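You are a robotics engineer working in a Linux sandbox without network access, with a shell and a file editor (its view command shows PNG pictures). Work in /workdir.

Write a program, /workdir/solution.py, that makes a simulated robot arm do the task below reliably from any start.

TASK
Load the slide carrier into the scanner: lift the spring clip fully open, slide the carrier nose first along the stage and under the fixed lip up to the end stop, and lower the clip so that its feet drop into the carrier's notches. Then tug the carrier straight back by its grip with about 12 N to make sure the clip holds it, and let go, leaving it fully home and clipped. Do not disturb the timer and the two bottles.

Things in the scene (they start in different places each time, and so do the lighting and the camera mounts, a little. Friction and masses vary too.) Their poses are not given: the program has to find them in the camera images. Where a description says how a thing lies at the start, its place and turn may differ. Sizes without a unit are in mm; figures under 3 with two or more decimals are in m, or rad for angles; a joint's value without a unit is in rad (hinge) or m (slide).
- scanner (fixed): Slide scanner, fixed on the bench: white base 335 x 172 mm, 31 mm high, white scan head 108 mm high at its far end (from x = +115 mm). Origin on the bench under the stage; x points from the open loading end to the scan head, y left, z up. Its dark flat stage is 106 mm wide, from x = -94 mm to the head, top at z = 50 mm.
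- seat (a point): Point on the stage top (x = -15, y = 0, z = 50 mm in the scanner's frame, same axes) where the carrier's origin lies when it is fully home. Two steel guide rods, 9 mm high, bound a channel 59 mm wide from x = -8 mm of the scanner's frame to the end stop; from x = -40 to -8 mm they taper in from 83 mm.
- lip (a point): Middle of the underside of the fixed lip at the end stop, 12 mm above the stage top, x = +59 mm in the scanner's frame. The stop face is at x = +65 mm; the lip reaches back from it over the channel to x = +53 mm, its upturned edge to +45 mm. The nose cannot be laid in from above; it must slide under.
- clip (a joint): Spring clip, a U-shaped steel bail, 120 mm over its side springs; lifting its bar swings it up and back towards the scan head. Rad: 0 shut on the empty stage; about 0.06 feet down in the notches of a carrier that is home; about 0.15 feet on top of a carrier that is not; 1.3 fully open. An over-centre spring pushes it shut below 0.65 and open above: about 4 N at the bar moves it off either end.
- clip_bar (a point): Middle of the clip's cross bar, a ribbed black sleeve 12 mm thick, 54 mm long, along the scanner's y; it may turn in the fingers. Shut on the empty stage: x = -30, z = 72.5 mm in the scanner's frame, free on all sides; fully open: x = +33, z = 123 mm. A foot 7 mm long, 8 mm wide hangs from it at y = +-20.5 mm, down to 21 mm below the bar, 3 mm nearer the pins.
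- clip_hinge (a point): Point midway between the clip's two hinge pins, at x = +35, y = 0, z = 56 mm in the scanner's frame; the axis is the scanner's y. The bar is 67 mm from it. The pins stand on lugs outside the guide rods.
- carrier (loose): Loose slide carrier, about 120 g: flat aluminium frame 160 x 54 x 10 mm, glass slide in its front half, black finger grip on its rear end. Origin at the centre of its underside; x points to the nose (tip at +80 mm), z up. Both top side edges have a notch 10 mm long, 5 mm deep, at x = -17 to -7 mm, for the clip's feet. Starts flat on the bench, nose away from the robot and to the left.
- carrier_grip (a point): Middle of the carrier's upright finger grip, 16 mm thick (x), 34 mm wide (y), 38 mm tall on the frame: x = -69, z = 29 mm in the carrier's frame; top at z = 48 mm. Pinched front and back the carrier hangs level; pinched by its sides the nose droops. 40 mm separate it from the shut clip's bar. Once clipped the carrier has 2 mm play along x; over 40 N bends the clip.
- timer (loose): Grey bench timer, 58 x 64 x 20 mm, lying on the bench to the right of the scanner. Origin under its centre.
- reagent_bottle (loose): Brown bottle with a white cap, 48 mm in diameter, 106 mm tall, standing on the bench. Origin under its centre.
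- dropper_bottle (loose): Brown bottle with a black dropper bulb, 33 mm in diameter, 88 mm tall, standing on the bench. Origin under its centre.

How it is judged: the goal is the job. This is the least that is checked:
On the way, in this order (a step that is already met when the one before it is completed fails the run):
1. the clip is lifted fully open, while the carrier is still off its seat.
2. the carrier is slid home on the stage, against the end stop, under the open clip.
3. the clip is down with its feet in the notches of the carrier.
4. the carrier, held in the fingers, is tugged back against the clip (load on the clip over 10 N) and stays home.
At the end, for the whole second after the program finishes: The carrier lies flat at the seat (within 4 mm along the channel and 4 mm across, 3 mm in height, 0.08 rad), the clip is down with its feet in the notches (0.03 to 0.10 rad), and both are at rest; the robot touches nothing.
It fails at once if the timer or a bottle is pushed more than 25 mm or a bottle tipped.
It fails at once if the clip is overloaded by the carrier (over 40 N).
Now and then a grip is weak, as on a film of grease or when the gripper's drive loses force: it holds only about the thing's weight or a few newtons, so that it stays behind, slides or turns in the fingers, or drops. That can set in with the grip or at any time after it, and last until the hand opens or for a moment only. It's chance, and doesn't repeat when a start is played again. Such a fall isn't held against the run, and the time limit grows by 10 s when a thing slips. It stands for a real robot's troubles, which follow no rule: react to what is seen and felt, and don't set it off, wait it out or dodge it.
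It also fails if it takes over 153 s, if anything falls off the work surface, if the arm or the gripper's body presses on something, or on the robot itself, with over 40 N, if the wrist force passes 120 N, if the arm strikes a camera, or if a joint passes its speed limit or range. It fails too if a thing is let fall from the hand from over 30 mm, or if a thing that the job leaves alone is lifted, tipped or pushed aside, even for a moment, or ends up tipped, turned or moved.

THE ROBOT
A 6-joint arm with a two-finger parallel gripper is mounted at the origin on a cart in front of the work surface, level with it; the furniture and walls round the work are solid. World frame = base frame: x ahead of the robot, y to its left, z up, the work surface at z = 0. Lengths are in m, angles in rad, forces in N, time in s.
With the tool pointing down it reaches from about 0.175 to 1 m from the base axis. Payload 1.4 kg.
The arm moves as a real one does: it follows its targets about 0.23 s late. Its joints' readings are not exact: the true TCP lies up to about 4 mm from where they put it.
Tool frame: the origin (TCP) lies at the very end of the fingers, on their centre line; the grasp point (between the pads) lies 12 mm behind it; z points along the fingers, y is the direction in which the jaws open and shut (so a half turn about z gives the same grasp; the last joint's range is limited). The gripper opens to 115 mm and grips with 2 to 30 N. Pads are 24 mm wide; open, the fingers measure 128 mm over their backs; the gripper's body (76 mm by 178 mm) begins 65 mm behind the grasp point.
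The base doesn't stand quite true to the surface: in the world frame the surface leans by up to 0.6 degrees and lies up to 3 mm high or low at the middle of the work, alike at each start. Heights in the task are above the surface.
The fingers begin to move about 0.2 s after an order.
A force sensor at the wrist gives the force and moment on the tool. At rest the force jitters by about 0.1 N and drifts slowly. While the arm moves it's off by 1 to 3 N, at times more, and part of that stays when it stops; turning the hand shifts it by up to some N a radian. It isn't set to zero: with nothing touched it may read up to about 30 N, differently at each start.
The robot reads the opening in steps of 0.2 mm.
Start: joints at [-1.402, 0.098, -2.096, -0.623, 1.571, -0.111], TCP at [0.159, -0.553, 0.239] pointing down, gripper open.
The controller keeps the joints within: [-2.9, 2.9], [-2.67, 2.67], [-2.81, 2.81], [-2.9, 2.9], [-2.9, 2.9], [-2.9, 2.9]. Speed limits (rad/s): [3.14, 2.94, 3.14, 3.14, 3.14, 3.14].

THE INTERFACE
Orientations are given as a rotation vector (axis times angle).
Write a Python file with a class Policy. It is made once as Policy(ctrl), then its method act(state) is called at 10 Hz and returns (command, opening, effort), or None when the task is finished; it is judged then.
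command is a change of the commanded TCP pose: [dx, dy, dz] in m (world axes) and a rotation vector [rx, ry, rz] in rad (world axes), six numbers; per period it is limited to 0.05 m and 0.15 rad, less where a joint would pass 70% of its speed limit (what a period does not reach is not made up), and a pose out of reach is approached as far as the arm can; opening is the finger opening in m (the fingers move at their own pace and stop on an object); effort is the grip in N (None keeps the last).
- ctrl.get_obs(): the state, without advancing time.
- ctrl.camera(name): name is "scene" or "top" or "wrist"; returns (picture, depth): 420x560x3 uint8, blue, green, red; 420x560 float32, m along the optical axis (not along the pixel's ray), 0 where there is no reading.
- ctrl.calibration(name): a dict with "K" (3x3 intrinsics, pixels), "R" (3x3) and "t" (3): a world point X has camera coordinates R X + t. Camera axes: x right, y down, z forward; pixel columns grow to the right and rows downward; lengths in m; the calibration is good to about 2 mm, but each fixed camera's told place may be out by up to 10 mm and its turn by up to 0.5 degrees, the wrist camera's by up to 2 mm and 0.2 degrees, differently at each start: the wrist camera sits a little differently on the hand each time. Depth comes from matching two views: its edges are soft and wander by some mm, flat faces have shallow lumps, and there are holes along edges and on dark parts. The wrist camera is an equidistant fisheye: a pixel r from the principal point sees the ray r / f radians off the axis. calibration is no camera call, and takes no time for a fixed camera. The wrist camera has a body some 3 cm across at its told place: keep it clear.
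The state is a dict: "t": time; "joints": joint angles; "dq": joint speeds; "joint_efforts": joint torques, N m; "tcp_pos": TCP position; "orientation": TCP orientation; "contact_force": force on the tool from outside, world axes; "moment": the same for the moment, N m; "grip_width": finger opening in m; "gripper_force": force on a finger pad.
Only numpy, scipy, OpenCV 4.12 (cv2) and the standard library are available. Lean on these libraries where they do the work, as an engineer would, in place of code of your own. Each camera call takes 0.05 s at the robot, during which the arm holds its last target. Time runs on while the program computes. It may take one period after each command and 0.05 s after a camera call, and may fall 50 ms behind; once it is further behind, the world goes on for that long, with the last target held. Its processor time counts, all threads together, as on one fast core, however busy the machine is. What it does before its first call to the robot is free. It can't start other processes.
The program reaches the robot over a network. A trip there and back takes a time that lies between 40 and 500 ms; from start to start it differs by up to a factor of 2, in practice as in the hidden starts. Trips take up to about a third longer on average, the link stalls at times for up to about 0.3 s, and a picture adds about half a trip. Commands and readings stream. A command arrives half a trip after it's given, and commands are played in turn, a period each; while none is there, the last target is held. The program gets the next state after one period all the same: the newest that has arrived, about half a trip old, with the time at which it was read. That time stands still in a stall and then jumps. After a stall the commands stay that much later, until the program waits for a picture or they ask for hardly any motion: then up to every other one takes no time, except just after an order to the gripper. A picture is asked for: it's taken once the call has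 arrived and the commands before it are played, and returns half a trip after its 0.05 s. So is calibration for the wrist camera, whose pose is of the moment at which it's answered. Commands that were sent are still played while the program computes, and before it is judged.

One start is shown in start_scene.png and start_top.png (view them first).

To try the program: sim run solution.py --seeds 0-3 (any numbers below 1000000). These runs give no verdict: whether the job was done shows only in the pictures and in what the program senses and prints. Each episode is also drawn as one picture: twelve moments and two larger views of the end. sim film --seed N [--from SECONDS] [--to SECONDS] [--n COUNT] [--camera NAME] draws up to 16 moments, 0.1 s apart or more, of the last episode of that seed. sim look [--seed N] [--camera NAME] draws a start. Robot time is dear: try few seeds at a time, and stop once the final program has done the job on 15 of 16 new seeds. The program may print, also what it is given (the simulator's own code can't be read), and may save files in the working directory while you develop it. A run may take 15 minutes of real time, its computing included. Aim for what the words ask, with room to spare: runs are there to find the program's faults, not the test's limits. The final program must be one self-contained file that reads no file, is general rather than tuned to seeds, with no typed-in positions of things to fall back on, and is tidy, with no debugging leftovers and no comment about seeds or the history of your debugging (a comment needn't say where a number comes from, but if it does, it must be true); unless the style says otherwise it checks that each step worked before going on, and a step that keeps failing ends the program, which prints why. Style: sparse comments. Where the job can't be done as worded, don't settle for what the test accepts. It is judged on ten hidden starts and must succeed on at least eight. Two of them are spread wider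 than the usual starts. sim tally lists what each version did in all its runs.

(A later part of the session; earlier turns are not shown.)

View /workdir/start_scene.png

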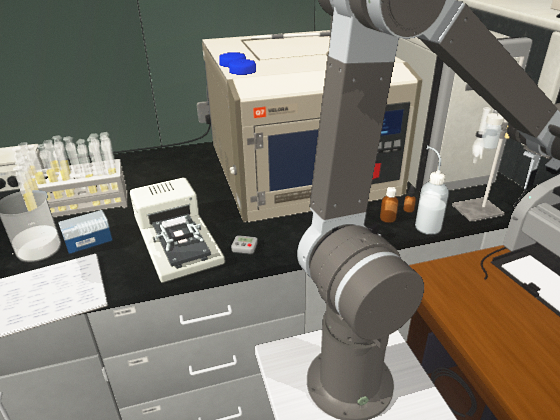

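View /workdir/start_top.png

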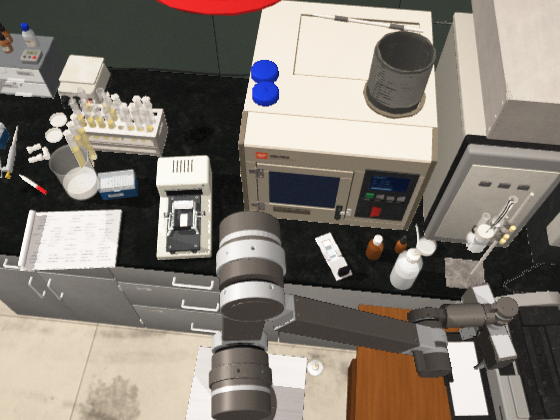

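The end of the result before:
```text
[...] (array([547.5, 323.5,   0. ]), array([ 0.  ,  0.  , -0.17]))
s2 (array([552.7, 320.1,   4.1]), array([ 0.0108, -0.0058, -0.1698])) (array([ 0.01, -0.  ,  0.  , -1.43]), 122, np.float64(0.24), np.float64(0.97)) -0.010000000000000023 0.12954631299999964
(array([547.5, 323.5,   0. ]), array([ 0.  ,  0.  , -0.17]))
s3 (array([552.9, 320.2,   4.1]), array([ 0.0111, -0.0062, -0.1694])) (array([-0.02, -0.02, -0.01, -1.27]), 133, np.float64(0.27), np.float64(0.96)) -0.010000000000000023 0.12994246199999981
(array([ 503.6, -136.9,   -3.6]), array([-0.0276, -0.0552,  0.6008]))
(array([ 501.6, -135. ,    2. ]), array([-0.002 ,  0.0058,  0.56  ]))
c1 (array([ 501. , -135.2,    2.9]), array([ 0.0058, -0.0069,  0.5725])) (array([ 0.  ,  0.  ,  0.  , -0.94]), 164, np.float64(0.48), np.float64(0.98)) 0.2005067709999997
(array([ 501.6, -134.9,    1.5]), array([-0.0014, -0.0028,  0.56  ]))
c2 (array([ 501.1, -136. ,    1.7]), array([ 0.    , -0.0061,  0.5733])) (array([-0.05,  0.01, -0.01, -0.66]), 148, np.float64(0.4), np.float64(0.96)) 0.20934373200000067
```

```bash
cd /workdir; python3 - <<'E'
s=open('p1.py').read()
s=s.replace("""    pale = (grey > 85) & (height > np.where(ground > 0, 5, clearance)) & (p[:, 2] < 100)
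""","""    raised = (grey > 85) & (height > np.where(ground > 0, 5, clearance))
    pale = raised & ((height < 45) | inside(p, (-200, 110, -150, 150)))
""").replace("(points[pale], (-100, 100","(points[raised], (-100, 100")
open('p1.py','w').write(s)
E
cat > p2.py <<'E'


HAND = np.array([[0, -1, 0, 0], [-1, 0, 0, 0], [0, 0, -1, 0], [0, 0, 0, 1.]])
WORKSPACE = (0.2, 1.0, -0.8, 0.8)
LAG = 1.1


def hand_at(T, x, y, z):
    return T @ shift(x, y, z) @ HAND


def raised(T, z):
    T = T.copy()
    T[2, 3] = z
    return T


class Policy:
    def __init__(self, ctrl):
        self.ctrl = ctrl
        self.state = ctrl.get_obs()
        self.target = self.tool()
        self.opening, self.effort = 0.04, 10
        self.steps = self.run()

    def act(self, state):
        self.state = state
        try:
            return next(self.steps, None)
        except Failure as reason:
            print("Stopped:", reason)
            return None

    def note(self, *a):
        print('%.1f' % self.state['t'], *a)

    def tool(self):
        return pose(self.state["tcp_pos"], self.state["orientation"])

    def command(self, T):
        change = np.r_[T[:3, 3] - self.target[:3, 3], rotvec_of(T @ np.linalg.inv(self.target))]
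        self.target = T
        return change, self.opening, self.effort

    def move(self, *waypoints, speed=300, ease=4):
        poses = np.array([self.target, *waypoints])
        turns = Rotation.from_matrix(poses[:, :3, :3])
        ticks = np.maximum(np.linalg.norm(np.diff(poses[:, :3, 3], axis=0), axis=1) / MM / speed,
                           (turns[1:] * turns[:-1].inv()).magnitude() / 0.9) * 10 + 1e-6
        knots = np.r_[0, np.cumsum(ticks)]
        coords = np.c_[poses[:, :3, 3], (turns * turns[0].inv()).as_rotvec()]
        t = np.arange(1 - ease, np.ceil(knots[-1]) + ease)
        track = np.column_stack([np.interp(t, knots, c) for c in coords.T])
        track = np.lib.stride_tricks.sliding_window_view(track, ease, axis=0).mean(-1)
        for row in track[1:]:
            yield self.command(pose(row[:3], (Rotation.from_rotvec(row[3:]) * turns[0]).as_rotvec()))

    def hold(self, seconds):
        end = self.state["t"] + seconds
        while self.state["t"] < end:
            yield self.command(self.target)

    def settle(self, tolerance=1):
        end = self.state["t"] + LAG + 0.5
        while self.state["t"] < end and np.linalg.norm(local(self.target, self.state["tcp_pos"])) > tolerance:
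            yield self.command(self.target)

    def fingers(self, opening, effort=None):
        self.opening, self.effort = opening * MM, effort or self.effort
        yield from self.hold(LAG + 0.2)

    def fixed_view(self, name):
        picture, depth = self.ctrl.camera(name)
        c = self.ctrl.calibration(name)
        return View(picture, depth, c["K"], self.camera_pose(c), False)

    @staticmethod
    def camera_pose(c):
        return np.block([[c["R"].T, -c["R"].T @ c["t"][:, None]], [np.zeros(3), 1]])

    def wrist_view(self):
        yield from self.settle()
        picture, depth = self.ctrl.camera("wrist")
        self.state = self.ctrl.get_obs()
        view = View(picture, depth, self.wrist_K, self.tool() @ self.mount, True)
        view.mask_hand(self.tool(), self.state["grip_width"])
        return view

    def camera_over(self, T, x, z):
        hand = hand_at(T, x, 0, z)
        hand[:3, 3] -= hand[:3, :2] @ self.mount[:2, 3]
        return hand

    def swing(self, start, stop):
        yield from self.move(*[hand_at(self.scanner, *(bar_at(a) - (0, 0, 9))) for a in np.linspace(start, stop, 16)], speed=35)

    def run(self):
        c = self.ctrl.calibration("wrist")
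        self.wrist_K, self.mount = c["K"], np.linalg.inv(self.tool()) @ self.camera_pose(c)
        S = match_scanner(self.fixed_view("scene"), WORKSPACE, 0.008, np.arange(-1, 1.01, 0.07))
        look = self.camera_over(S, -25, 165)
        a0 = np.arctan2(self.target[1,3], self.target[0,3]); a1=np.arctan2(look[1,3],look[0,3])
        sl = Slerp([0,1],Rotation.from_matrix([self.target[:3,:3],look[:3,:3]]))
        via=[pose((.38*np.cos(a0+(a1-a0)*u),.38*np.sin(a0+(a1-a0)*u),.24),sl(u).as_rotvec()) for u in np.linspace(.15,.9,5)]
        yield from self.move(*via, look, speed=400)
        v = yield from self.wrist_view()
        S = match_scanner(v, window_round(S,.3), .005, yaw_of(S)+np.arange(-.15,.16,.03))
        S = self.scanner = refine(v,S,[STAGE_FACE])
        self.note('scanner',sh(S),DEBUG[-1],clip_angle(v,S))
        C = match_carrier(self.fixed_view("top"),S,WORKSPACE,.006,np.arange(-.6,1.9,.1),-15)
        self.note('carrier',sh(C))
        self.opening=.034
        b=bar_at(0)
        yield from self.move(hand_at(S,b[0],0,b[2]+25),speed=150)
        yield from self.move(hand_at(S,b[0],0,b[2]-9),speed=50)
        yield from self.settle()
        self.note('close')
        yield from self.fingers(0,10)
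        self.note('swing')
        yield from self.swing(0,1.26)
        yield from self.settle()
        yield from self.fingers(34)
        b=bar_at(1.3)
        look=self.camera_over(S,-25,165)
        yield from self.move(hand_at(S,b[0],0,165),look,speed=150)
        v = yield from self.wrist_view()
        self.note('clip',clip_angle(v,S),sh(refine(v,S,[STAGE_FACE])))
        C=pose((*C[:2,3],S[2,3]),(0,0,yaw_of(C)))
        lookc=self.camera_over(C,-55,130)
        mid=look.copy();mid[0,3]=min(.42,lookc[0,3])
        self.opening=.044
        yield from self.move(mid,raised(lookc,.15),lookc)
        v = yield from self.wrist_view()
        C=match_carrier(v,S,window_round(C,.2),.004,np.arange(-1.6,2.4,.08),4)
        C=refine(v,C,[CARRIER_FACE,GRIP_FACE]);self.note('carrier',sh(C),DEBUG[-1])
        yield from self.move(hand_at(C,GRIP_X,0,75),speed=150)
        yield from self.move(hand_at(C,GRIP_X,0,18),speed=70)
        yield from self.settle()
        self.note('grip')
        yield from self.fingers(0,25)
        held=np.linalg.inv(self.target)@C
        yield from self.move(self.target@shift(z=-30),speed=60)
        v = yield from self.wrist_view()
        self.note('inhand',sh(np.linalg.inv(self.tool()@held)@refine(v,self.tool()@held,[CARRIER_FACE,GRIP_FACE])),DEBUG[-1])
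        up=raised(self.target,S[2,3]+.106)
        stg=S@shift(-65,0,88)@np.linalg.inv(held)
        mid=stg.copy();mid[0,3]=min(mid[0,3],.40)
        up2=up.copy();up2[0,3]=min(up[0,3],.42)
        yield from self.move(up,up2,mid,stg,speed=180)
        v = yield from self.wrist_view()
        self.note('inhand',sh(np.linalg.inv(self.tool()@held)@refine(v,self.tool()@held,[CARRIER_FACE,GRIP_FACE])),DEBUG[-1])
        yield from self.move(S@shift(-65,0,62)@np.linalg.inv(held),speed=50)
        yield from self.move(S@shift(-65,0,50.5)@np.linalg.inv(held),speed=12)
        yield from self.hold(LAG)
        self.note('release')
        yield from self.fingers(20,10)
        v = yield from self.wrist_view()
        C=refine(v,S@shift(-65,0,50),[CARRIER_FACE,GRIP_FACE])
        self.note('on stage',sh(np.linalg.inv(S)@C) if C is not None else None,DEBUG[-1])
        yield from self.move(hand_at(S,-84+2-3,0,69),speed=20)
        yield from self.hold(LAG)
        f0=self.state['contact_force']
        self.note('creep')
        for i in range(100):
            yield self.command(self.target@shift(y=-.08))
            if (self.state['contact_force']-f0)@S[:3,0]<-4: break
        yield from self.hold(2)
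        self.note('home',local(S,self.state['tcp_pos']))
        yield from self.move(self.target@shift(y=2),speed=10)
        yield from self.fingers(36)
        yield from self.move(hand_at(S,-84,0,150),look,speed=150)
        v = yield from self.wrist_view()
        C=refine(v,S@shift(*SEAT),[CARRIER_FACE,GRIP_FACE])
        self.note('home',sh(np.linalg.inv(S)@C) if C is not None else None,DEBUG[-1],clip_angle(v,S))
        yield from self.move(hand_at(S,b[0],0,150),speed=150)
        yield from self.move(hand_at(S,b[0],0,b[2]-9),speed=50)
        yield from self.settle()
        yield from self.fingers(0,10)
        self.note('swing')
        yield from self.swing(1.3,.08)
        yield from self.settle()
        yield from self.fingers(34)
        yield from self.move(hand_at(S,-29,0,130),look,speed=150)
        v = yield from self.wrist_view()
        C=refine(v,S@shift(*SEAT),[CARRIER_FACE,GRIP_FACE])
        self.note('shut',sh(np.linalg.inv(S)@C) if C is not None else None,DEBUG[-1],clip_angle(v,S))
        yield from self.move(hand_at(S,-84,0,125),speed=150)
        yield from self.move(hand_at(S,-84,0,69),speed=60)
        yield from self.settle()
        yield from self.hold(.5)
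        f0=self.state['contact_force']
        self.note('grip')
        yield from self.fingers(0,25)
        self.note('tug')
        for i in range(120):
            yield self.command(self.target@shift(y=.07))
            if (self.state['contact_force']-f0)@S[:3,0]>9: break
        yield from self.hold(2)
        for i in range(120):
            yield self.command(self.target@shift(y=-.1))
            if (self.state['contact_force']-f0)@S[:3,0]<-4: break
        yield from self.hold(1.5)
        yield from self.fingers(36)
        yield from self.move(hand_at(S,-84,0,130),look,speed=150)
        v = yield from self.wrist_view()
        C=refine(v,S@shift(*SEAT),[CARRIER_FACE,GRIP_FACE])
        self.note('end',sh(np.linalg.inv(S)@C) if C is not None else None,DEBUG[-1],clip_angle(v,S))
E
cat > devtail.py <<'E'

import pickle, os, time, traceback
def sh(T): return None if T is None else ((T[:3,3]*1e3).round(1).tolist(),Rotation.from_matrix(T[:3,:3]).as_euler('xyz').round(4).tolist())
_Base=Policy
class Policy(_Base):
    def __init__(s,ctrl):
        s.log=[];s.views=[];s.name='r%d_%d'%(time.time()%1e5,os.getpid()%1000)
        cam=ctrl.camera
        class C:
            get_obs=staticmethod(ctrl.get_obs);calibration=staticmethod(ctrl.calibration)
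            def camera(_,n):
                r=cam(n);s.views.append((n,r,ctrl.get_obs(),None if n=='wrist' else ctrl.calibration(n)));return r
        super().__init__(C())
    def act(s,st):
        try: r=super().act(st)
        except Exception: print(traceback.format_exc());r=None
        s.log.append((st,s.target,s.opening,s.effort))
        if r is None or st['t']>150 and not getattr(s,'dumped',0):
            s.dumped=1
            pickle.dump(dict(log=s.log,views=s.views,S=getattr(s,'scanner',None),K=s.wrist_K,mount=s.mount),open('/workdir/data/%s.pkl'%s.name,'wb'));print(s.name)
        return r
E
cat p1.py p2.py devtail.py > dev.py; sim run dev.py --seeds 0
```

```text
seed 0: ran (94.49 s, 0.92 s of it while the program computed)
  peaks (forces smoothed over 0.04 s; joint_speed as a share of its limit): {'wrist_N': 26.7, 'joint_speed': 0.42}
  printed:
    6.4 scanner ([552.2, 321.9, 4.6], [0.0099, -0.0066, -0.1695]) (array([-0.01,  0.01,  0.01, -1.51]), 145, np.float64(0.32), np.float64(0.93)) -0.005000000000000025
    6.4 carrier ([502.1, -135.9, 0.9], [0.1366, 0.0131, 0.6009])
    10.4 close
    11.8 swing
    20.0 clip 1.3049999999999993 ([551.7, 321.9, 4.5], [0.0091, -0.0065, -0.1693])
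    24.8 carrier ([501.7, -134.3, 2.2], [0.0012, -0.0067, 0.5682]) (array([ 0.  ,  0.  , -0.  , -0.94]), 172, np.float64(0.4), np.float64(0.98))
    28.1 grip
    31.8 inhand ([-2.8, -0.7, -1.3], [0.0018, -0.0008, -0.0004]) (array([-0.01, -0.  , -0.  , -0.41]), 134, np.float64(0.17), np.float64(0.94))
    37.7 inhand ([-2.6, -0.8, -1.3], [0.0015, -0.0008, -0.0005]) (array([ 0.01,  0.  ,  0.01, -0.49]), 130, np.float64(0.2), np.float64(0.94))
    41.0 release
    43.2 on stage ([-67.2, -0.4, 51.7], [-0.0004, -0.0651, 0.0022]) (array([ 0.  , -0.  ,  0.  , -0.25]), 132, np.float64(0.17), np.float64(0.9))
    47.2 creep
    54.8 home [-81.53647515   0.11295582  69.04766228]
    60.2 home ([-13.3, 1.0, 49.9], [0.0014, -0.0012, 0.0029]) (array([ 0.  , -0.  ,  0.  , -0.68]), 105, np.float64(0.29), np.float64(0.71)) 1.2999999999999994
    64.4 swing
    72.3 shut ([-13.8, 1.0, 49.9], [0.0034, 0.0012, 0.0034]) (array([ 0. ,  0. , -0. , -0.7]), 123, np.float64(0.28), np.float64(0.79)) 0.04499999999999996
    76.2 grip
    77.6 tug
    92.9 end ([-13.7, 2.0, 49.9], [0.001, 0.0006, 0.0088]) (array([-0.01, -0.03, -0.05, -0.58]), 123, np.float64(0.31), np.float64(0.78)) 0.04999999999999995
    r17797_128
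seed 0 drawn, picture: /workdir/pics/film_8_0.png
1 run
```

```bash
cd /workdir; cat > lg.py <<'E'
import sys,pickle,numpy as np
from p1 import *
d=pickle.load(open('data/%s.pkl'%sys.argv[1],'rb'));S=d['S']
np.set_printoptions(suppress=True,linewidth=200,formatter={'float':lambda x:'%6.1f'%x})
step=int(sys.argv[2])
for r in sys.argv[3:]:
    a,b=map(float,r.split('-'));L=[l for l in d['log'] if a<=l[0]['t']<=b];f0=L[0][0]['contact_force'];m0=L[0][0]['moment']
    print('--')
    for st,T,w,e in L[::step]:
        print('%.2f'%st['t'],local(S,T[:3,3]),local(S,st['tcp_pos']),'F',(st['contact_force']-f0)@S[:3,:3],'w %.0f %.1f g %.1f'%(w*1e3,st['grip_width']*1e3,st['gripper_force']))
E
cat > vw.py <<'E'
import sys,pickle,numpy as np,cv2
d=pickle.load(open('data/%s.pkl'%sys.argv[1],'rb'))
V=d['views'];V=[V[int(i)] for i in sys.argv[2:]] or [v for v in V if v[0]=='wrist']
ims=[cv2.putText(v[1][0].copy(),'%.1f'%v[2]['t'],(5,20),0,.6,(0,255,255)) for v in V]
while len(ims)%3: ims.append(ims[0]*0)
cv2.imwrite('pics/v.png',np.vstack([np.hstack(ims[i:i+3]) for i in range(0,len(ims),3)]))
E
python3 vw.py r17797_128; python3 lg.py r17797_128 2 10.2-18 28-32 39.5-57 63-70 76-91
```

View /workdir/pics/v.png

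```text
--
10.22 [ -30.0   -0.0   63.5] [ -30.1   -0.2   66.3] F [   0.0    0.0    0.0] w 34 34.1 g 0.0
10.45 [ -30.0   -0.0   63.5] [ -29.9   -0.1   64.3] F [   0.4    0.0   -0.1] w 0 34.1 g 0.0
10.67 [ -30.0   -0.0   63.5] [ -29.9   -0.1   64.0] F [   0.6   -0.1    0.3] w 0 34.1 g 0.0
10.89 [ -30.0   -0.0   63.5] [ -29.9   -0.1   63.7] F [   0.5   -0.2    0.4] w 0 34.1 g 0.0
11.03 [ -30.0   -0.0   63.5] [ -29.9   -0.1   63.7] F [   0.4    0.0    0.3] w 0 34.1 g 0.0
11.26 [ -30.0   -0.0   63.5] [ -29.9   -0.1   63.6] F [   0.4   -0.3    0.2] w 0 31.4 g 0.0
11.44 [ -30.0   -0.0   63.5] [ -29.5   -0.1   63.7] F [   4.2    1.5   -4.8] w 0 11.7 g 10.0
11.67 [ -30.0   -0.0   63.5] [ -29.5   -0.1   63.7] F [   3.7    1.2   -1.6] w 0 11.7 g 10.0
11.80 [ -29.2    0.0   66.0] [ -29.5   -0.1   63.7] F [   4.0    1.5   -1.6] w 0 11.7 g 10.0
11.97 [ -27.1   -0.0   71.8] [ -29.5   -0.1   63.7] F [   3.9    1.2   -1.8] w 0 11.7 g 10.0
12.28 [ -24.2    0.0   78.1] [ -29.5   -0.1   63.7] F [   3.9    1.4   -1.8] w 0 11.7 g 10.0
12.45 [ -20.7    0.0   84.1] [ -29.5   -0.1   63.7] F [   3.8    1.4   -1.7] w 0 11.7 g 10.0
12.65 [ -16.5    0.0   89.7] [ -29.5   -0.2   64.1] F [  10.3    4.7   -7.8] w 0 11.7 g 10.0
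12.88 [ -11.8   -0.0   94.8] [ -27.9   -0.2   68.9] F [  10.2    5.8   -9.5] w 0 11.7 g 10.0
13.08 [  -6.5    0.0   99.5] [ -25.2   -0.2   74.9] F [  12.4    6.1  -10.8] w 0 11.7 g 10.0
13.26 [  -0.8    0.0  103.5] [ -22.3   -0.2   79.8] F [  14.1    7.3  -13.5] w 0 11.7 g 10.0
13.47 [   5.3   -0.0  106.9] [ -18.1   -0.3   85.3] F [  17.3    9.7  -18.0] w 0 11.7 g 10.0
13.68 [  11.7   -0.0  109.7] [ -15.0   -0.6   89.4] F [  14.5    8.5  -16.7] w 0 11.7 g 10.0
13.80 [  18.3   -0.0  111.8] [ -13.0   -0.7   91.6] F [  10.8    6.1  -14.0] w 0 11.7 g 10.0
14.07 [  25.2    0.0  113.2] [  -7.3   -0.7   97.4] F [   1.0    2.3   -3.7] w 0 11.7 g 10.0
14.28 [  29.7    0.0  113.8] [   0.3   -0.5  103.6] F [  -1.4   -2.4   -0.1] w 0 11.7 g 10.0
14.47 [  30.8    0.0  113.9] [   7.3   -0.5  108.0] F [  -0.8   -3.9    1.1] w 0 11.7 g 10.0
14.68 [  30.8    0.0  113.9] [  14.4   -0.4  111.3] F [   0.2   -4.4   -0.5] w 0 11.7 g 10.0
14.89 [  30.8    0.0  113.9] [  21.6   -0.4  112.7] F [   0.4   -5.3    0.3] w 0 11.7 g 10.0
15.08 [  30.8    0.0  113.9] [  26.7   -0.4  113.1] F [   0.8   -4.2   -1.2] w 0 11.7 g 10.0
15.23 [  30.8    0.0  113.9] [  29.4   -0.4  113.6] F [   1.7   -5.3   -1.0] w 0 11.7 g 10.0
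15.37 [  30.8    0.0  113.9] [  30.4   -0.4  113.7] F [   1.3   -4.8   -1.0] w 34 11.7 g 10.0
15.65 [  30.8    0.0  113.9] [  30.7   -0.4  113.8] F [   1.8   -5.3   -1.6] w 34 11.7 g 10.0
15.88 [  30.8    0.0  113.9] [  30.7   -0.4  113.8] F [   1.7   -5.2   -1.7] w 34 11.7 g 10.0
16.08 [  30.8    0.0  113.9] [  30.7   -0.4  113.8] F [   1.6   -5.3   -1.6] w 34 11.7 g 10.0
16.26 [  30.8    0.0  113.9] [  30.9    0.1  114.0] F [   3.3   -1.7   -2.5] w 34 17.2 g 1.3
16.43 [  30.8    0.0  113.9] [  31.1    0.8  114.6] F [   0.2   -0.1    0.2] w 34 33.1 g 0.0
16.63 [  30.8    0.0  113.9] [  31.1    0.8  114.6] F [   0.3   -0.3    0.1] w 34 34.1 g 0.0
16.77 [  31.4   -0.0  125.2] [  31.1    0.8  114.6] F [   0.3   -0.3    0.0] w 34 34.1 g 0.0
17.05 [  31.0    1.5  149.2] [  31.1    0.8  114.6] F [   0.4   -0.3    0.1] w 34 34.1 g 0.0
17.29 [  20.0   11.8  163.5] [  31.1    0.8  114.6] F [   0.4   -0.5    0.1] w 34 34.1 g 0.0
17.47 [  -1.3   30.6  165.0] [  31.1    0.8  114.6] F [   0.4   -0.3    0.1] w 34 34.1 g 0.0
17.68 [ -23.8   50.4  165.0] [  30.7    0.1  120.4] F [  -0.6    0.3   -0.3] w 34 34.1 g 0.0
17.88 [ -38.8   63.6  165.0] [  31.5    1.1  139.4] F [   1.0    0.4   -0.4] w 34 34.1 g 0.0
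--
28.00 [ -23.9 -504.5   20.3] [ -23.8 -504.8   21.2] F [   0.0    0.0    0.0] w 44 44.1 g 0.0
28.19 [ -23.9 -504.5   20.3] [ -23.7 -504.8   20.9] F [  -0.2   -0.2    0.1] w 0 44.1 g 0.0
28.32 [ -23.9 -504.5   20.3] [ -23.8 -504.8   20.7] F [   0.1   -0.2   -0.0] w 0 44.1 g 0.0
28.42 [ -23.9 -504.5   20.3] [ -23.8 -504.8   20.6] F [  -0.4    0.1    0.3] w 0 44.1 g 0.0
28.77 [ -23.9 -504.5   20.3] [ -23.9 -504.8   20.4] F [  -0.1    0.1   -0.2] w 0 44.1 g 0.0
29.00 [ -23.9 -504.5   20.3] [ -23.9 -504.7   20.4] F [   0.3    0.0   -0.0] w 0 31.9 g 0.0
29.19 [ -23.9 -504.5   20.3] [ -23.8 -504.7   20.4] F [  -0.1   -0.5   -0.0] w 0 15.9 g 25.0
29.39 [ -23.9 -504.5   20.3] [ -23.8 -504.6   20.4] F [  -0.1   -0.2   -0.4] w 0 15.9 g 25.0
29.52 [ -23.9 -504.5   24.8] [ -23.8 -504.6   20.4] F [   0.0   -0.2   -0.2] w 0 15.9 g 25.0
29.81 [ -23.9 -504.4   35.3] [ -23.8 -504.6   20.4] F [   0.0   -0.1    0.0] w 0 15.9 g 25.0
30.01 [ -23.8 -504.4   45.8] [ -23.8 -504.6   20.4] F [   0.1   -0.3   -0.0] w 0 15.9 g 25.0
30.15 [ -23.8 -504.4   50.3] [ -23.8 -504.6   20.4] F [  -0.1   -0.5   -0.1] w 0 15.9 g 25.0
30.32 [ -23.8 -504.4   50.3] [ -24.0 -504.5   22.0] F [   0.1   -0.1   -1.2] w 0 15.9 g 25.0
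30.60 [ -23.8 -504.4   50.3] [ -23.5 -504.6   35.0] F [   0.2   -0.5   -1.0] w 0 15.9 g 25.0
30.78 [ -23.8 -504.4   50.3] [ -23.4 -504.5   42.5] F [  -0.3    0.7   -1.1] w 0 15.9 g 25.0
31.00 [ -23.8 -504.4   50.3] [ -23.5 -504.4   48.3] F [  -0.2   -0.1   -0.7] w 0 15.9 g 25.0
--
39.58 [-134.0   -0.0   69.2] [-133.8    0.0   79.7] F [   0.0    0.0    0.0] w 0 15.9 g 25.0
39.77 [-134.0   -0.0   68.5] [-133.9   -0.0   77.7] F [   0.0   -0.2   -0.1] w 0 15.9 g 25.0
39.92 [-134.0   -0.0   68.5] [-134.0   -0.1   75.9] F [   0.6    0.1    0.0] w 0 15.9 g 25.0
40.10 [-134.0   -0.0   68.5] [-134.0   -0.1   73.7] F [  -0.1   -0.2   -0.1] w 0 15.9 g 25.0
40.32 [-134.0   -0.0   68.5] [-134.0   -0.1   71.2] F [   0.1   -0.1   -0.1] w 0 15.9 g 25.0
40.56 [-134.0   -0.0   68.5] [-134.0   -0.1   69.2] F [  -0.0   -0.4    1.6] w 0 15.9 g 25.0
40.79 [-134.0   -0.0   68.5] [-133.7    0.1   69.2] F [  -0.4   -0.2    3.6] w 0 15.9 g 25.0
40.99 [-134.0   -0.0   68.5] [-133.7    0.1   69.1] F [  -0.8   -0.4    5.3] w 20 15.9 g 25.0
41.16 [-134.0   -0.0   68.5] [-133.6    0.2   69.1] F [  -0.8   -0.7    6.7] w 20 15.9 g 25.0
41.28 [-134.0   -0.0   68.5] [-133.6    0.2   69.1] F [  -0.9   -0.5    6.4] w 20 15.9 g 25.0
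41.58 [-134.0   -0.0   68.5] [-133.7    0.2   69.0] F [  -0.8   -0.5    5.8] w 20 15.9 g 10.0
41.77 [-134.0   -0.0   68.5] [-134.0   -0.1   68.6] F [   0.0    0.3    1.2] w 20 18.7 g 0.0
41.97 [-134.0   -0.0   68.5] [-134.2   -0.3   68.1] F [   0.3   -0.2    0.9] w 20 19.9 g 0.0
42.18 [-134.0   -0.0   68.5] [-134.2   -0.3   68.1] F [   0.2   -0.1    1.0] w 20 19.9 g 0.0
42.38 [-133.5   -0.0   68.5] [-134.2   -0.3   68.1] F [   0.4   -0.1    1.0] w 20 19.9 g 0.0
43.38 [-131.0   -0.0   68.5] [-134.2   -0.3   68.1] F [   0.2   -0.2    0.8] w 20 19.9 g 0.0
43.63 [-127.0   -0.0   68.6] [-134.2   -0.3   68.1] F [   0.2   -0.1    0.8] w 20 19.9 g 0.0
43.78 [-123.0   -0.0   68.6] [-134.2   -0.3   68.1] F [  -0.1    0.0    0.9] w 20 19.9 g 0.0
43.91 [-119.0   -0.0   68.7] [-134.2   -0.3   68.1] F [   0.3   -0.1    1.0] w 20 19.9 g 0.0
44.13 [-115.0   -0.0   68.7] [-132.6   -0.0   68.2] F [  -0.2    0.0    1.2] w 20 19.9 g 0.2
44.42 [-111.0   -0.0   68.7] [-127.1   -0.1   68.6] F [  -0.3    0.4    0.9] w 20 19.9 g 0.0
44.62 [-107.0   -0.0   68.8] [-123.3   -0.1   68.7] F [   0.2   -0.6    1.1] w 20 19.9 g 0.1
44.82 [-103.0    0.0   68.8] [-119.5   -0.2   68.7] F [  -0.1    0.1    0.6] w 20 19.9 g 0.1
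44.95 [ -99.0    0.0   68.9] [-116.9   -0.1   68.7] F [   0.2    0.1    0.2] w 20 19.9 g 0.1
45.23 [ -95.0   -0.0   68.9] [-111.4   -0.1   68.8] F [   0.0   -0.6    0.9] w 20 19.9 g 0.1
45.42 [ -91.0   -0.0   68.9] [-107.4   -0.1   68.9] F [  -0.2   -0.2    0.7] w 20 19.9 g 0.1
45.56 [ -87.3   -0.0   69.0] [-104.7   -0.1   68.9] F [  -0.2   -0.8    0.6] w 20 19.9 g 0.1
45.80 [ -85.3    0.0   69.0] [ -99.9   -0.1   68.9] F [  -0.1   -0.4    1.2] w 20 19.9 g 0.1
46.02 [ -85.0    0.0   69.0] [ -95.4   -0.1   69.0] F [   0.1   -0.3    0.5] w 20 19.9 g 0.1
46.20 [ -85.0    0.0   69.0] [ -91.9   -0.1   69.0] F [   0.2   -0.4    0.6] w 20 19.9 g 0.1
46.36 [ -85.0    0.0   69.0] [ -88.9   -0.1   69.1] F [  -0.3   -0.1    0.3] w 20 19.9 g 0.1
46.55 [ -85.0    0.0   69.0] [ -86.4   -0.1   69.1] F [   0.2    0.2    0.8] w 20 19.9 g 0.1
46.76 [ -85.0    0.0   69.0] [ -85.4   -0.1   69.1] F [  -0.3   -0.0    0.8] w 20 19.9 g 0.1
46.99 [ -85.0    0.0   69.0] [ -85.1   -0.1   69.1] F [  -0.1   -0.0    0.6] w 20 19.9 g 0.1
47.21 [ -84.9    0.0   69.0] [ -85.0   -0.1   69.1] F [  -0.2   -0.2    0.7] w 20 19.9 g 0.1
47.38 [ -84.8    0.0   69.0] [ -85.0   -0.1   69.1] F [  -0.1   -0.0    0.6] w 20 19.9 g 0.1
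47.62 [ -84.6    0.0   69.0] [ -85.0   -0.1   69.1] F [   0.0   -0.1    0.6] w 20 19.9 g 0.1
47.82 [ -84.4    0.0   69.0] [ -85.0   -0.1   69.1] F [  -0.0   -0.1    0.7] w 20 19.9 g 0.1
48.00 [ -84.3    0.0   69.0] [ -85.0   -0.1   69.1] F [  -0.2   -0.3    0.8] w 20 19.9 g 0.1
48.20 [ -84.1    0.0   69.0] [ -84.8   -0.1   69.1] F [   0.2   -0.0    0.9] w 20 19.9 g 0.1
48.42 [ -84.0    0.0   69.0] [ -84.6   -0.1   69.1] F [  -0.3    0.1    0.8] w 20 19.9 g 0.1
48.58 [ -83.8    0.0   69.0] [ -84.5   -0.1   69.1] F [   0.0    0.0    0.9] w 20 19.9 g 0.1
48.74 [ -83.6    0.0   69.0] [ -84.3   -0.1   69.1] F [   0.0   -0.1    0.7] w 20 19.9 g 0.1
48.94 [ -83.5    0.0   69.0] [ -84.2   -0.1   69.1] F [   0.0   -0.2    0.6] w 20 19.9 g 0.1
49.14 [ -83.3    0.0   69.0] [ -84.0   -0.1   69.1] F [  -0.4    0.1    0.8] w 20 19.9 g 0.1
49.33 [ -83.2    0.0   69.0] [ -83.9   -0.1   69.1] F [  -0.1    0.1    0.9] w 20 19.9 g 0.1
49.61 [ -83.0    0.0   69.0] [ -83.7   -0.1   69.1] F [   0.1    0.0    1.0] w 20 19.9 g 0.1
49.79 [ -82.8    0.0   69.0] [ -83.5   -0.1   69.1] F [  -0.1    0.2    0.7] w 20 19.9 g 0.1
49.96 [ -82.7    0.0   69.0] [ -83.4   -0.1   69.1] F [  -0.0    0.1    0.6] w 20 19.9 g 0.1
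50.22 [ -82.5    0.0   69.0] [ -83.2   -0.1   69.1] F [  -0.2   -0.0    0.5] w 20 19.9 g 0.1
50.38 [ -82.4    0.0   69.0] [ -83.0   -0.1   69.1] F [   0.1   -0.0    0.8] w 20 19.9 g 0.1
50.63 [ -82.2    0.0   69.0] [ -82.8   -0.1   69.1] F [   0.2   -0.0    0.7] w 20 19.9 g 0.1
50.73 [ -82.0    0.0   69.0] [ -82.8   -0.1   69.1] F [  -0.2   -0.1    0.8] w 20 19.9 g 0.1
51.00 [ -81.9    0.0   69.0] [ -82.5   -0.1   69.1] F [   0.0   -0.1    0.8] w 20 19.9 g 0.1
51.21 [ -81.7    0.0   69.0] [ -82.4   -0.1   69.1] F [   0.0   -0.3    0.9] w 20 19.9 g 0.1
51.42 [ -81.6    0.0   69.0] [ -82.2   -0.1   69.1] F [  -0.1   -0.0    0.6] w 20 19.9 g 0.1
51.62 [ -81.4    0.0   69.0] [ -82.0   -0.1   69.1] F [   0.1   -0.2    0.8] w 20 19.9 g 0.1
51.82 [ -81.2    0.0   69.0] [ -81.9   -0.1   69.1] F [   0.1   -0.2    0.6] w 20 19.9 g 0.1
51.95 [ -81.1    0.0   69.0] [ -81.8   -0.1   69.1] F [   0.0   -0.2    0.6] w 20 19.9 g 0.1
52.15 [ -80.9    0.0   69.0] [ -81.6   -0.1   69.1] F [  -0.4   -0.1    1.0] w 20 19.9 g 0.3
52.42 [ -80.8    0.0   69.0] [ -81.6   -0.0   69.1] F [  -1.5   -0.3    1.7] w 20 19.9 g 0.8
52.63 [ -80.6    0.0   69.0] [ -81.6    0.0   69.1] F [  -3.5   -0.5    3.7] w 20 19.9 g 1.9
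52.80 [ -80.6    0.0   69.0] [ -81.6    0.1   69.1] F [  -5.5   -0.9    5.3] w 20 20.2 g 2.9
52.90 [ -80.6    0.0   69.0] [ -81.6    0.1   69.1] F [  -6.1   -1.5    6.0] w 20 20.2 g 3.1
53.23 [ -80.6    0.0   69.0] [ -81.5    0.1   69.1] F [  -7.6   -2.1    8.0] w 20 20.2 g 4.0
53.35 [ -80.6    0.0   69.0] [ -81.5    0.1   69.1] F [  -8.0   -1.9    8.2] w 20 20.2 g 4.2
53.61 [ -80.6    0.0   69.0] [ -81.5    0.1   69.0] F [  -8.4   -2.3    8.5] w 20 20.2 g 4.3
53.78 [ -80.6    0.0   69.0] [ -81.5    0.1   69.0] F [  -8.2   -2.3    8.3] w 20 20.2 g 4.3
53.99 [ -80.6    0.0   69.0] [ -81.5    0.1   69.0] F [  -8.4   -2.4    8.5] w 20 20.2 g 4.3
54.17 [ -80.6    0.0   69.0] [ -81.5    0.1   69.0] F [  -8.6   -2.6    8.4] w 20 20.2 g 4.3
54.41 [ -80.6    0.0   69.0] [ -81.5    0.1   69.0] F [  -8.4   -2.4    8.5] w 20 20.2 g 4.3
54.58 [ -80.6    0.0   69.0] [ -81.5    0.1   69.0] F [  -8.5   -2.4    8.8] w 20 20.2 g 4.3
54.83 [ -80.8    0.0   69.0] [ -81.5    0.1   69.0] F [  -8.3   -2.4    8.7] w 20 20.2 g 4.3
54.97 [ -81.8    0.0   69.0] [ -81.5    0.1   69.1] F [  -8.4   -2.3    8.4] w 20 20.2 g 4.3
55.17 [ -82.6    0.0   69.0] [ -81.5    0.1   69.0] F [  -8.4   -2.4    8.3] w 20 20.2 g 4.3
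55.38 [ -82.6    0.0   69.0] [ -81.5    0.1   69.0] F [  -8.5   -2.4    8.4] w 36 20.2 g 4.3
55.52 [ -82.6    0.0   69.0] [ -81.5    0.1   69.0] F [  -8.6   -2.2    8.5] w 36 20.2 g 4.3
55.83 [ -82.6    0.0   69.0] [ -81.5    0.1   69.1] F [  -7.0   -0.9    7.9] w 36 20.2 g 3.6
56.02 [ -82.6    0.0   69.0] [ -81.6    0.1   69.1] F [  -4.8    0.3    6.0] w 36 20.2 g 2.6
56.23 [ -82.6    0.0   69.0] [ -81.4   -0.4   68.9] F [   0.1   -0.5    0.9] w 36 29.9 g 0.0
56.42 [ -82.6    0.0   69.0] [ -82.0   -0.7   68.5] F [   0.1   -0.3    1.0] w 36 35.9 g 0.0
56.55 [ -82.6    0.0   69.0] [ -82.2   -0.5   68.7] F [   0.6   -0.3    0.6] w 36 36.1 g 0.0
56.67 [ -82.6    0.0   69.0] [ -82.3   -0.3   69.0] F [   0.3    0.0    0.8] w 36 36.1 g 0.0
56.87 [ -82.8    0.0   80.2] [ -82.4   -0.2   69.1] F [   0.4   -0.3    0.8] w 36 36.1 g 0.0
--
63.09 [  33.5    0.0  114.0] [  33.6   -0.1  114.9] F [   0.0    0.0    0.0] w 0 36.1 g 0.0
63.32 [  33.5    0.0  114.0] [  33.6   -0.1  114.5] F [   0.1   -0.2   -0.1] w 0 36.1 g 0.0
63.45 [  33.5    0.0  114.0] [  33.6   -0.1  114.3] F [  -0.1   -0.1    0.3] w 0 36.1 g 0.0
63.65 [  33.5    0.0  114.0] [  33.6   -0.1  114.2] F [   0.2   -0.3   -0.1] w 0 36.1 g 0.0
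63.94 [  33.5    0.0  114.0] [  33.6   -0.1  114.2] F [   0.0   -0.2    0.0] w 0 24.9 g 0.0
64.12 [  33.5    0.0  114.0] [  33.8   -0.1  114.2] F [   2.8    1.2   -1.1] w 0 11.7 g 10.0
64.33 [  33.5    0.0  114.0] [  33.8   -0.1  114.2] F [   2.7    0.6   -1.3] w 0 11.7 g 10.0
64.50 [  30.9    0.0  113.8] [  33.8   -0.1  114.2] F [   2.6    0.7   -1.4] w 0 11.7 g 10.0
64.74 [  24.8    0.0  113.1] [  33.8   -0.1  114.2] F [   2.8    0.9   -1.4] w 0 11.7 g 10.0
64.91 [  18.0   -0.0  111.7] [  33.8   -0.1  114.2] F [   3.0    0.8   -1.8] w 0 11.7 g 10.0
65.12 [  11.3   -0.0  109.6] [  33.8   -0.1  114.2] F [   2.9    1.2   -0.7] w 0 11.7 g 10.0
65.26 [   4.9    0.0  106.8] [  33.4   -0.1  114.2] F [   3.6    0.9    2.2] w 0 11.7 g 10.0
65.46 [  -1.1    0.0  103.3] [  29.1   -0.1  114.2] F [   4.8    1.2    2.9] w 0 11.7 g 10.0
65.57 [  -6.8    0.0   99.3] [  25.8   -0.1  114.1] F [   4.2   -0.5    6.2] w 0 11.7 g 10.0
65.89 [ -12.0    0.0   94.6] [  13.6   -0.1  110.1] F [   2.8    1.2    3.2] w 0 11.7 g 10.0
66.09 [ -16.7    0.0   89.4] [   7.2   -0.1  107.5] F [   2.5    1.0    2.3] w 0 11.7 g 10.0
66.32 [ -20.9   -0.0   83.8] [   0.8   -0.1  104.3] F [   1.3    1.1    1.5] w 0 11.7 g 10.0
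66.52 [ -24.4    0.0   77.8] [  -4.2   -0.2  101.3] F [   2.1    1.1   -0.3] w 0 11.7 g 10.0
66.73 [ -27.1   -0.0   72.0] [  -9.5   -0.1   97.3] F [   1.0   -0.2    1.3] w 0 11.7 g 10.0
66.85 [ -28.4    0.0   68.9] [ -12.5   -0.2   94.3] F [   1.2    1.2   -0.4] w 0 11.7 g 10.0
67.13 [ -28.5    0.0   68.6] [ -19.1   -0.2   86.2] F [  -0.1    0.7    0.3] w 0 11.7 g 10.0
67.21 [ -28.5    0.0   68.6] [ -20.6   -0.2   84.1] F [   0.5    0.7   -0.0] w 0 11.7 g 10.0
67.53 [ -28.5    0.0   68.6] [ -26.0   -0.3   74.6] F [  -0.6    0.4   -1.3] w 0 11.7 g 10.0
67.71 [ -28.5    0.0   68.6] [ -27.7   -0.3   70.7] F [  -0.6    0.4   -1.7] w 0 11.7 g 10.0
67.88 [ -28.5    0.0   68.6] [ -28.3   -0.3   69.2] F [  -0.1    0.3   -1.8] w 34 11.7 g 10.0
68.12 [ -28.5    0.0   68.6] [ -28.4   -0.2   68.9] F [  -0.5   -0.7   -1.7] w 34 11.7 g 10.0
68.29 [ -28.5    0.0   68.6] [ -28.4   -0.2   68.8] F [  -0.6   -0.9   -1.5] w 34 11.7 g 10.0
68.47 [ -28.5    0.0   68.6] [ -28.4   -0.2   68.8] F [  -0.8   -1.1   -1.1] w 34 11.7 g 10.0
68.58 [ -28.5    0.0   68.6] [ -28.4   -0.2   68.7] F [  -0.6   -1.4   -1.0] w 34 11.7 g 10.0
68.92 [ -28.5    0.0   68.6] [ -28.2    0.0   69.0] F [  -0.0   -0.4    0.0] w 34 33.9 g 0.0
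69.12 [ -28.5    0.0   68.6] [ -28.2    0.0   69.0] F [  -0.0   -0.4   -0.2] w 34 34.1 g 0.0
69.33 [ -28.6    0.0   79.9] [ -28.3    0.0   69.0] F [   0.1   -0.3   -0.1] w 34 34.1 g 0.0
69.47 [ -28.8   -0.0  106.1] [ -28.3    0.0   69.0] F [   0.0   -0.5   -0.1] w 34 34.1 g 0.0
69.63 [ -30.8    9.2  130.4] [ -28.3    0.0   69.0] F [   0.1   -0.5   -0.0] w 34 34.1 g 0.0
69.88 [ -35.4   31.5  146.5] [ -28.3   -0.0   68.9] F [   0.2   -0.3   -0.0] w 34 34.1 g 0.0
--
76.07 [ -84.0    0.0   69.0] [ -83.9   -0.2   69.2] F [   0.0    0.0    0.0] w 34 34.1 g 0.0
76.27 [ -84.0    0.0   69.0] [ -83.9   -0.2   69.1] F [   0.1    0.0   -0.1] w 0 34.1 g 0.0
76.45 [ -84.0    0.0   69.0] [ -83.9   -0.2   69.1] F [   0.1    0.3    0.1] w 0 34.1 g 0.0
76.67 [ -84.0    0.0   69.0] [ -83.9   -0.2   69.1] F [   0.1   -0.0    0.0] w 0 34.1 g 0.0
76.84 [ -84.0    0.0   69.0] [ -83.9   -0.2   69.1] F [   0.3   -0.1    0.2] w 0 34.1 g 0.0
77.03 [ -84.0    0.0   69.0] [ -83.9   -0.2   69.1] F [   0.1    0.1   -0.2] w 0 24.2 g 0.0
77.24 [ -84.0    0.0   69.0] [ -84.0   -0.2   69.1] F [  -0.5   -0.8    1.7] w 0 15.9 g 25.0
77.45 [ -84.0    0.0   69.0] [ -84.0   -0.2   69.1] F [  -0.5   -0.8    2.0] w 0 15.9 g 25.0
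77.68 [ -84.1    0.0   69.0] [ -84.0   -0.2   69.1] F [  -0.6   -0.7    1.9] w 0 15.9 g 25.0
77.88 [ -84.3   -0.0   69.0] [ -84.0   -0.2   69.1] F [  -0.3   -0.7    1.8] w 0 15.9 g 25.0
78.08 [ -84.4   -0.0   69.0] [ -84.0   -0.2   69.1] F [  -0.5   -0.7    1.9] w 0 15.9 g 25.0
78.24 [ -84.6   -0.0   69.0] [ -84.0   -0.2   69.1] F [  -0.8   -0.9    1.8] w 0 15.9 g 25.0
78.40 [ -84.7   -0.0   69.0] [ -84.0   -0.2   69.1] F [  -0.5   -0.8    1.8] w 0 15.9 g 25.0
78.66 [ -84.8   -0.0   69.0] [ -84.0   -0.2   69.1] F [  -0.0   -0.1    1.8] w 0 15.9 g 25.0
78.86 [ -85.0   -0.0   69.0] [ -84.0   -0.2   69.1] F [   1.2   -0.7    1.9] w 0 15.9 g 25.0
78.88 [ -85.1   -0.0   69.0] [ -84.0   -0.2   69.1] F [   1.2   -0.5    2.0] w 0 15.9 g 25.0
79.16 [ -85.3   -0.0   69.0] [ -84.1   -0.1   69.1] F [   2.5   -0.7    2.3] w 0 15.9 g 25.0
79.38 [ -85.4   -0.0   69.0] [ -84.2   -0.1   69.1] F [   4.1   -0.6    1.8] w 0 15.9 g 25.0
79.60 [ -85.5   -0.0   69.0] [ -84.6   -0.2   69.1] F [   3.9   -0.3    1.2] w 0 15.9 g 25.0
79.80 [ -85.7   -0.0   69.0] [ -84.9   -0.1   69.1] F [   4.5   -0.2    0.3] w 0 15.9 g 25.0
80.06 [ -85.8   -0.0   69.0] [ -85.0   -0.1   69.1] F [   5.6    0.3   -0.9] w 0 15.9 g 25.0
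80.25 [ -86.0   -0.0   69.0] [ -85.0   -0.1   69.1] F [   6.6    0.4   -1.7] w 0 15.9 g 25.0
80.42 [ -86.1   -0.0   69.0] [ -85.0   -0.2   69.1] F [   7.6    0.9   -2.5] w 0 15.9 g 25.0
80.67 [ -86.2   -0.0   69.0] [ -85.1   -0.2   69.1] F [   8.7    1.1   -3.4] w 0 15.9 g 25.0
80.88 [ -86.3   -0.0   69.0] [ -85.1   -0.2   69.1] F [   9.4    1.6   -4.1] w 0 15.9 g 25.0
80.95 [ -86.3   -0.0   69.0] [ -85.1   -0.2   69.1] F [   9.9    1.6   -4.5] w 0 15.9 g 25.0
81.16 [ -86.3   -0.0   69.0] [ -85.1   -0.2   69.1] F [  10.4    1.9   -5.4] w 0 15.9 g 25.0
81.34 [ -86.3   -0.0   69.0] [ -85.1   -0.2   69.2] F [  11.0    1.9   -5.7] w 0 15.9 g 25.0
81.52 [ -86.3   -0.0   69.0] [ -85.1   -0.2   69.2] F [  11.2    2.0   -5.9] w 0 15.9 g 25.0
81.84 [ -86.3   -0.0   69.0] [ -85.1   -0.2   69.3] F [  11.3    2.1   -5.6] w 0 15.9 g 25.0
82.08 [ -86.3   -0.0   69.0] [ -85.1   -0.2   69.3] F [  11.4    2.0   -5.8] w 0 15.9 g 25.0
82.25 [ -86.3   -0.0   69.0] [ -85.1   -0.2   69.3] F [  11.3    2.0   -5.7] w 0 15.9 g 25.0
82.42 [ -86.3   -0.0   69.0] [ -85.1   -0.2   69.3] F [  11.2    2.0   -5.6] w 0 15.9 g 25.0
82.62 [ -86.3   -0.0   69.0] [ -85.1   -0.2   69.3] F [  11.5    2.1   -5.7] w 0 15.9 g 25.0
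82.86 [ -86.3   -0.0   69.0] [ -85.1   -0.2   69.3] F [  11.4    2.3   -5.9] w 0 15.9 g 25.0
83.06 [ -86.1   -0.0   69.0] [ -85.1   -0.2   69.3] F [  11.4    2.2   -5.5] w 0 15.9 g 25.0
83.23 [ -85.9   -0.0   69.0] [ -85.1   -0.2   69.3] F [  11.4    2.1   -5.7] w 0 15.9 g 25.0
83.41 [ -85.7   -0.0   69.0] [ -85.1   -0.2   69.3] F [  11.2    2.2   -5.4] w 0 15.9 g 25.0
83.67 [ -85.5   -0.0   69.0] [ -85.1   -0.2   69.3] F [  11.5    2.2   -5.5] w 0 15.9 g 25.0
83.78 [ -85.3    0.0   69.0] [ -85.1   -0.2   69.3] F [  11.5    2.2   -5.6] w 0 15.9 g 25.0
84.08 [ -85.1    0.0   69.0] [ -85.1   -0.2   69.3] F [  11.2    2.0   -5.4] w 0 15.9 g 25.0
84.27 [ -84.9    0.0   69.0] [ -85.1   -0.2   69.3] F [  11.3    2.0   -5.4] w 0 15.9 g 25.0
84.48 [ -84.7    0.0   69.0] [ -85.1   -0.2   69.3] F [  11.5    2.2   -5.6] w 0 15.9 g 25.0
84.57 [ -84.5    0.0   69.0] [ -85.1   -0.2   69.3] F [  11.4    2.0   -5.6] w 0 15.9 g 25.0
84.72 [ -84.3    0.0   69.0] [ -85.1   -0.2   69.3] F [  10.5    1.6   -5.4] w 0 15.9 g 25.0
84.99 [ -84.1    0.0   69.0] [ -85.1   -0.2   69.3] F [   9.8    0.8   -5.4] w 0 15.9 g 25.0
85.17 [ -83.9    0.0   69.0] [ -85.1   -0.2   69.3] F [   9.8    1.0   -5.3] w 0 15.9 g 25.0
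85.46 [ -83.7    0.0   69.0] [ -85.1   -0.2   69.3] F [   9.0    0.6   -5.1] w 0 15.9 g 25.0
85.64 [ -83.5    0.0   69.0] [ -85.1   -0.2   69.3] F [   8.8    0.1   -5.3] w 0 15.9 g 25.0
85.81 [ -83.3    0.0   69.0] [ -85.1   -0.2   69.2] F [   7.8    0.5   -5.3] w 0 15.9 g 25.0
85.97 [ -83.1    0.0   69.0] [ -85.0   -0.2   69.2] F [   7.5    0.7   -5.1] w 0 15.9 g 25.0
86.14 [ -82.9    0.0   69.0] [ -85.0   -0.2   69.1] F [   6.7    0.3   -4.6] w 0 15.9 g 25.0
86.38 [ -82.7    0.0   69.0] [ -85.0   -0.2   69.1] F [   5.5   -0.4   -3.2] w 0 15.9 g 25.0
86.67 [ -82.5    0.0   69.0] [ -84.9   -0.0   69.1] F [  -2.0   -3.0    4.0] w 0 15.9 g 25.0
86.87 [ -82.5    0.0   69.0] [ -84.4    0.3   69.1] F [  -4.6   -2.2    5.4] w 0 15.9 g 25.0
87.02 [ -82.5    0.0   69.0] [ -84.1    0.4   69.1] F [  -4.4   -1.9    5.3] w 0 15.9 g 25.0
87.22 [ -82.5    0.0   69.0] [ -83.9    0.4   69.1] F [  -4.4   -1.6    5.3] w 0 15.9 g 25.0
87.47 [ -82.5    0.0   69.0] [ -83.8    0.5   69.1] F [  -4.4   -1.4    4.8] w 0 15.9 g 25.0
87.66 [ -82.5    0.0   69.0] [ -83.8    0.5   69.1] F [  -4.7   -1.7    5.4] w 0 15.9 g 25.0
87.83 [ -82.5    0.0   69.0] [ -83.8    0.5   69.1] F [  -4.7   -1.7    5.5] w 0 15.9 g 25.0
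88.07 [ -82.5    0.0   69.0] [ -83.8    0.5   69.1] F [  -4.5   -1.6    5.1] w 0 15.9 g 25.0
88.27 [ -82.5    0.0   69.0] [ -83.8    0.5   69.1] F [  -4.5   -1.7    5.2] w 36 15.9 g 25.0
88.42 [ -82.5    0.0   69.0] [ -83.8    0.5   69.1] F [  -4.6   -1.5    5.3] w 36 15.9 g 25.0
88.62 [ -82.5    0.0   69.0] [ -83.8    0.5   69.1] F [  -4.6   -1.8    5.3] w 36 15.9 g 25.0
88.77 [ -82.5    0.0   69.0] [ -83.8    0.5   69.1] F [  -4.8   -1.7    5.5] w 36 15.9 g 25.0
89.02 [ -82.5    0.0   69.0] [ -83.8    0.5   69.1] F [  -4.5   -1.5    5.2] w 36 15.9 g 25.0
89.28 [ -82.5    0.0   69.0] [ -82.8    0.0   68.9] F [   0.2   -0.2   -0.1] w 36 35.6 g 0.0
89.47 [ -82.5    0.0   69.0] [ -82.6   -0.2   68.9] F [  -0.0   -0.2   -0.2] w 36 36.1 g 0.0
89.67 [ -82.8    0.0   80.2] [ -82.6   -0.2   68.9] F [   0.3   -0.2   -0.4] w 36 36.1 g 0.0
89.72 [ -83.4    0.0  106.5] [ -82.6   -0.2   68.9] F [   0.2   -0.1   -0.4] w 36 36.1 g 0.0
89.92 [ -78.7    8.3  130.1] [ -82.6   -0.2   68.9] F [  -0.1    0.1   -0.2] w 36 36.1 g 0.0
90.26 [ -66.4   28.3  144.8] [ -82.6   -0.2   68.9] F [   0.3   -0.1   -0.4] w 36 36.1 g 0.0
90.44 [ -52.3   51.1  156.7] [ -83.1   -0.6   73.9] F [  -0.8    0.5   -0.2] w 36 36.1 g 0.0
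90.67 [ -44.0   64.5  163.8] [ -82.6   -0.1   97.3] F [  -0.2    0.2   -0.1] w 36 36.1 g 0.0
90.79 [ -42.5   66.9  165.0] [ -81.0    2.1  112.0] F [  -0.1   -0.8    0.3] w 36 36.1 g 0.0
90.98 [ -42.5   66.9  165.0] [ -74.8   12.2  132.5] F [   0.7   -0.9   -0.3] w 36 36.1 g 0.0
```

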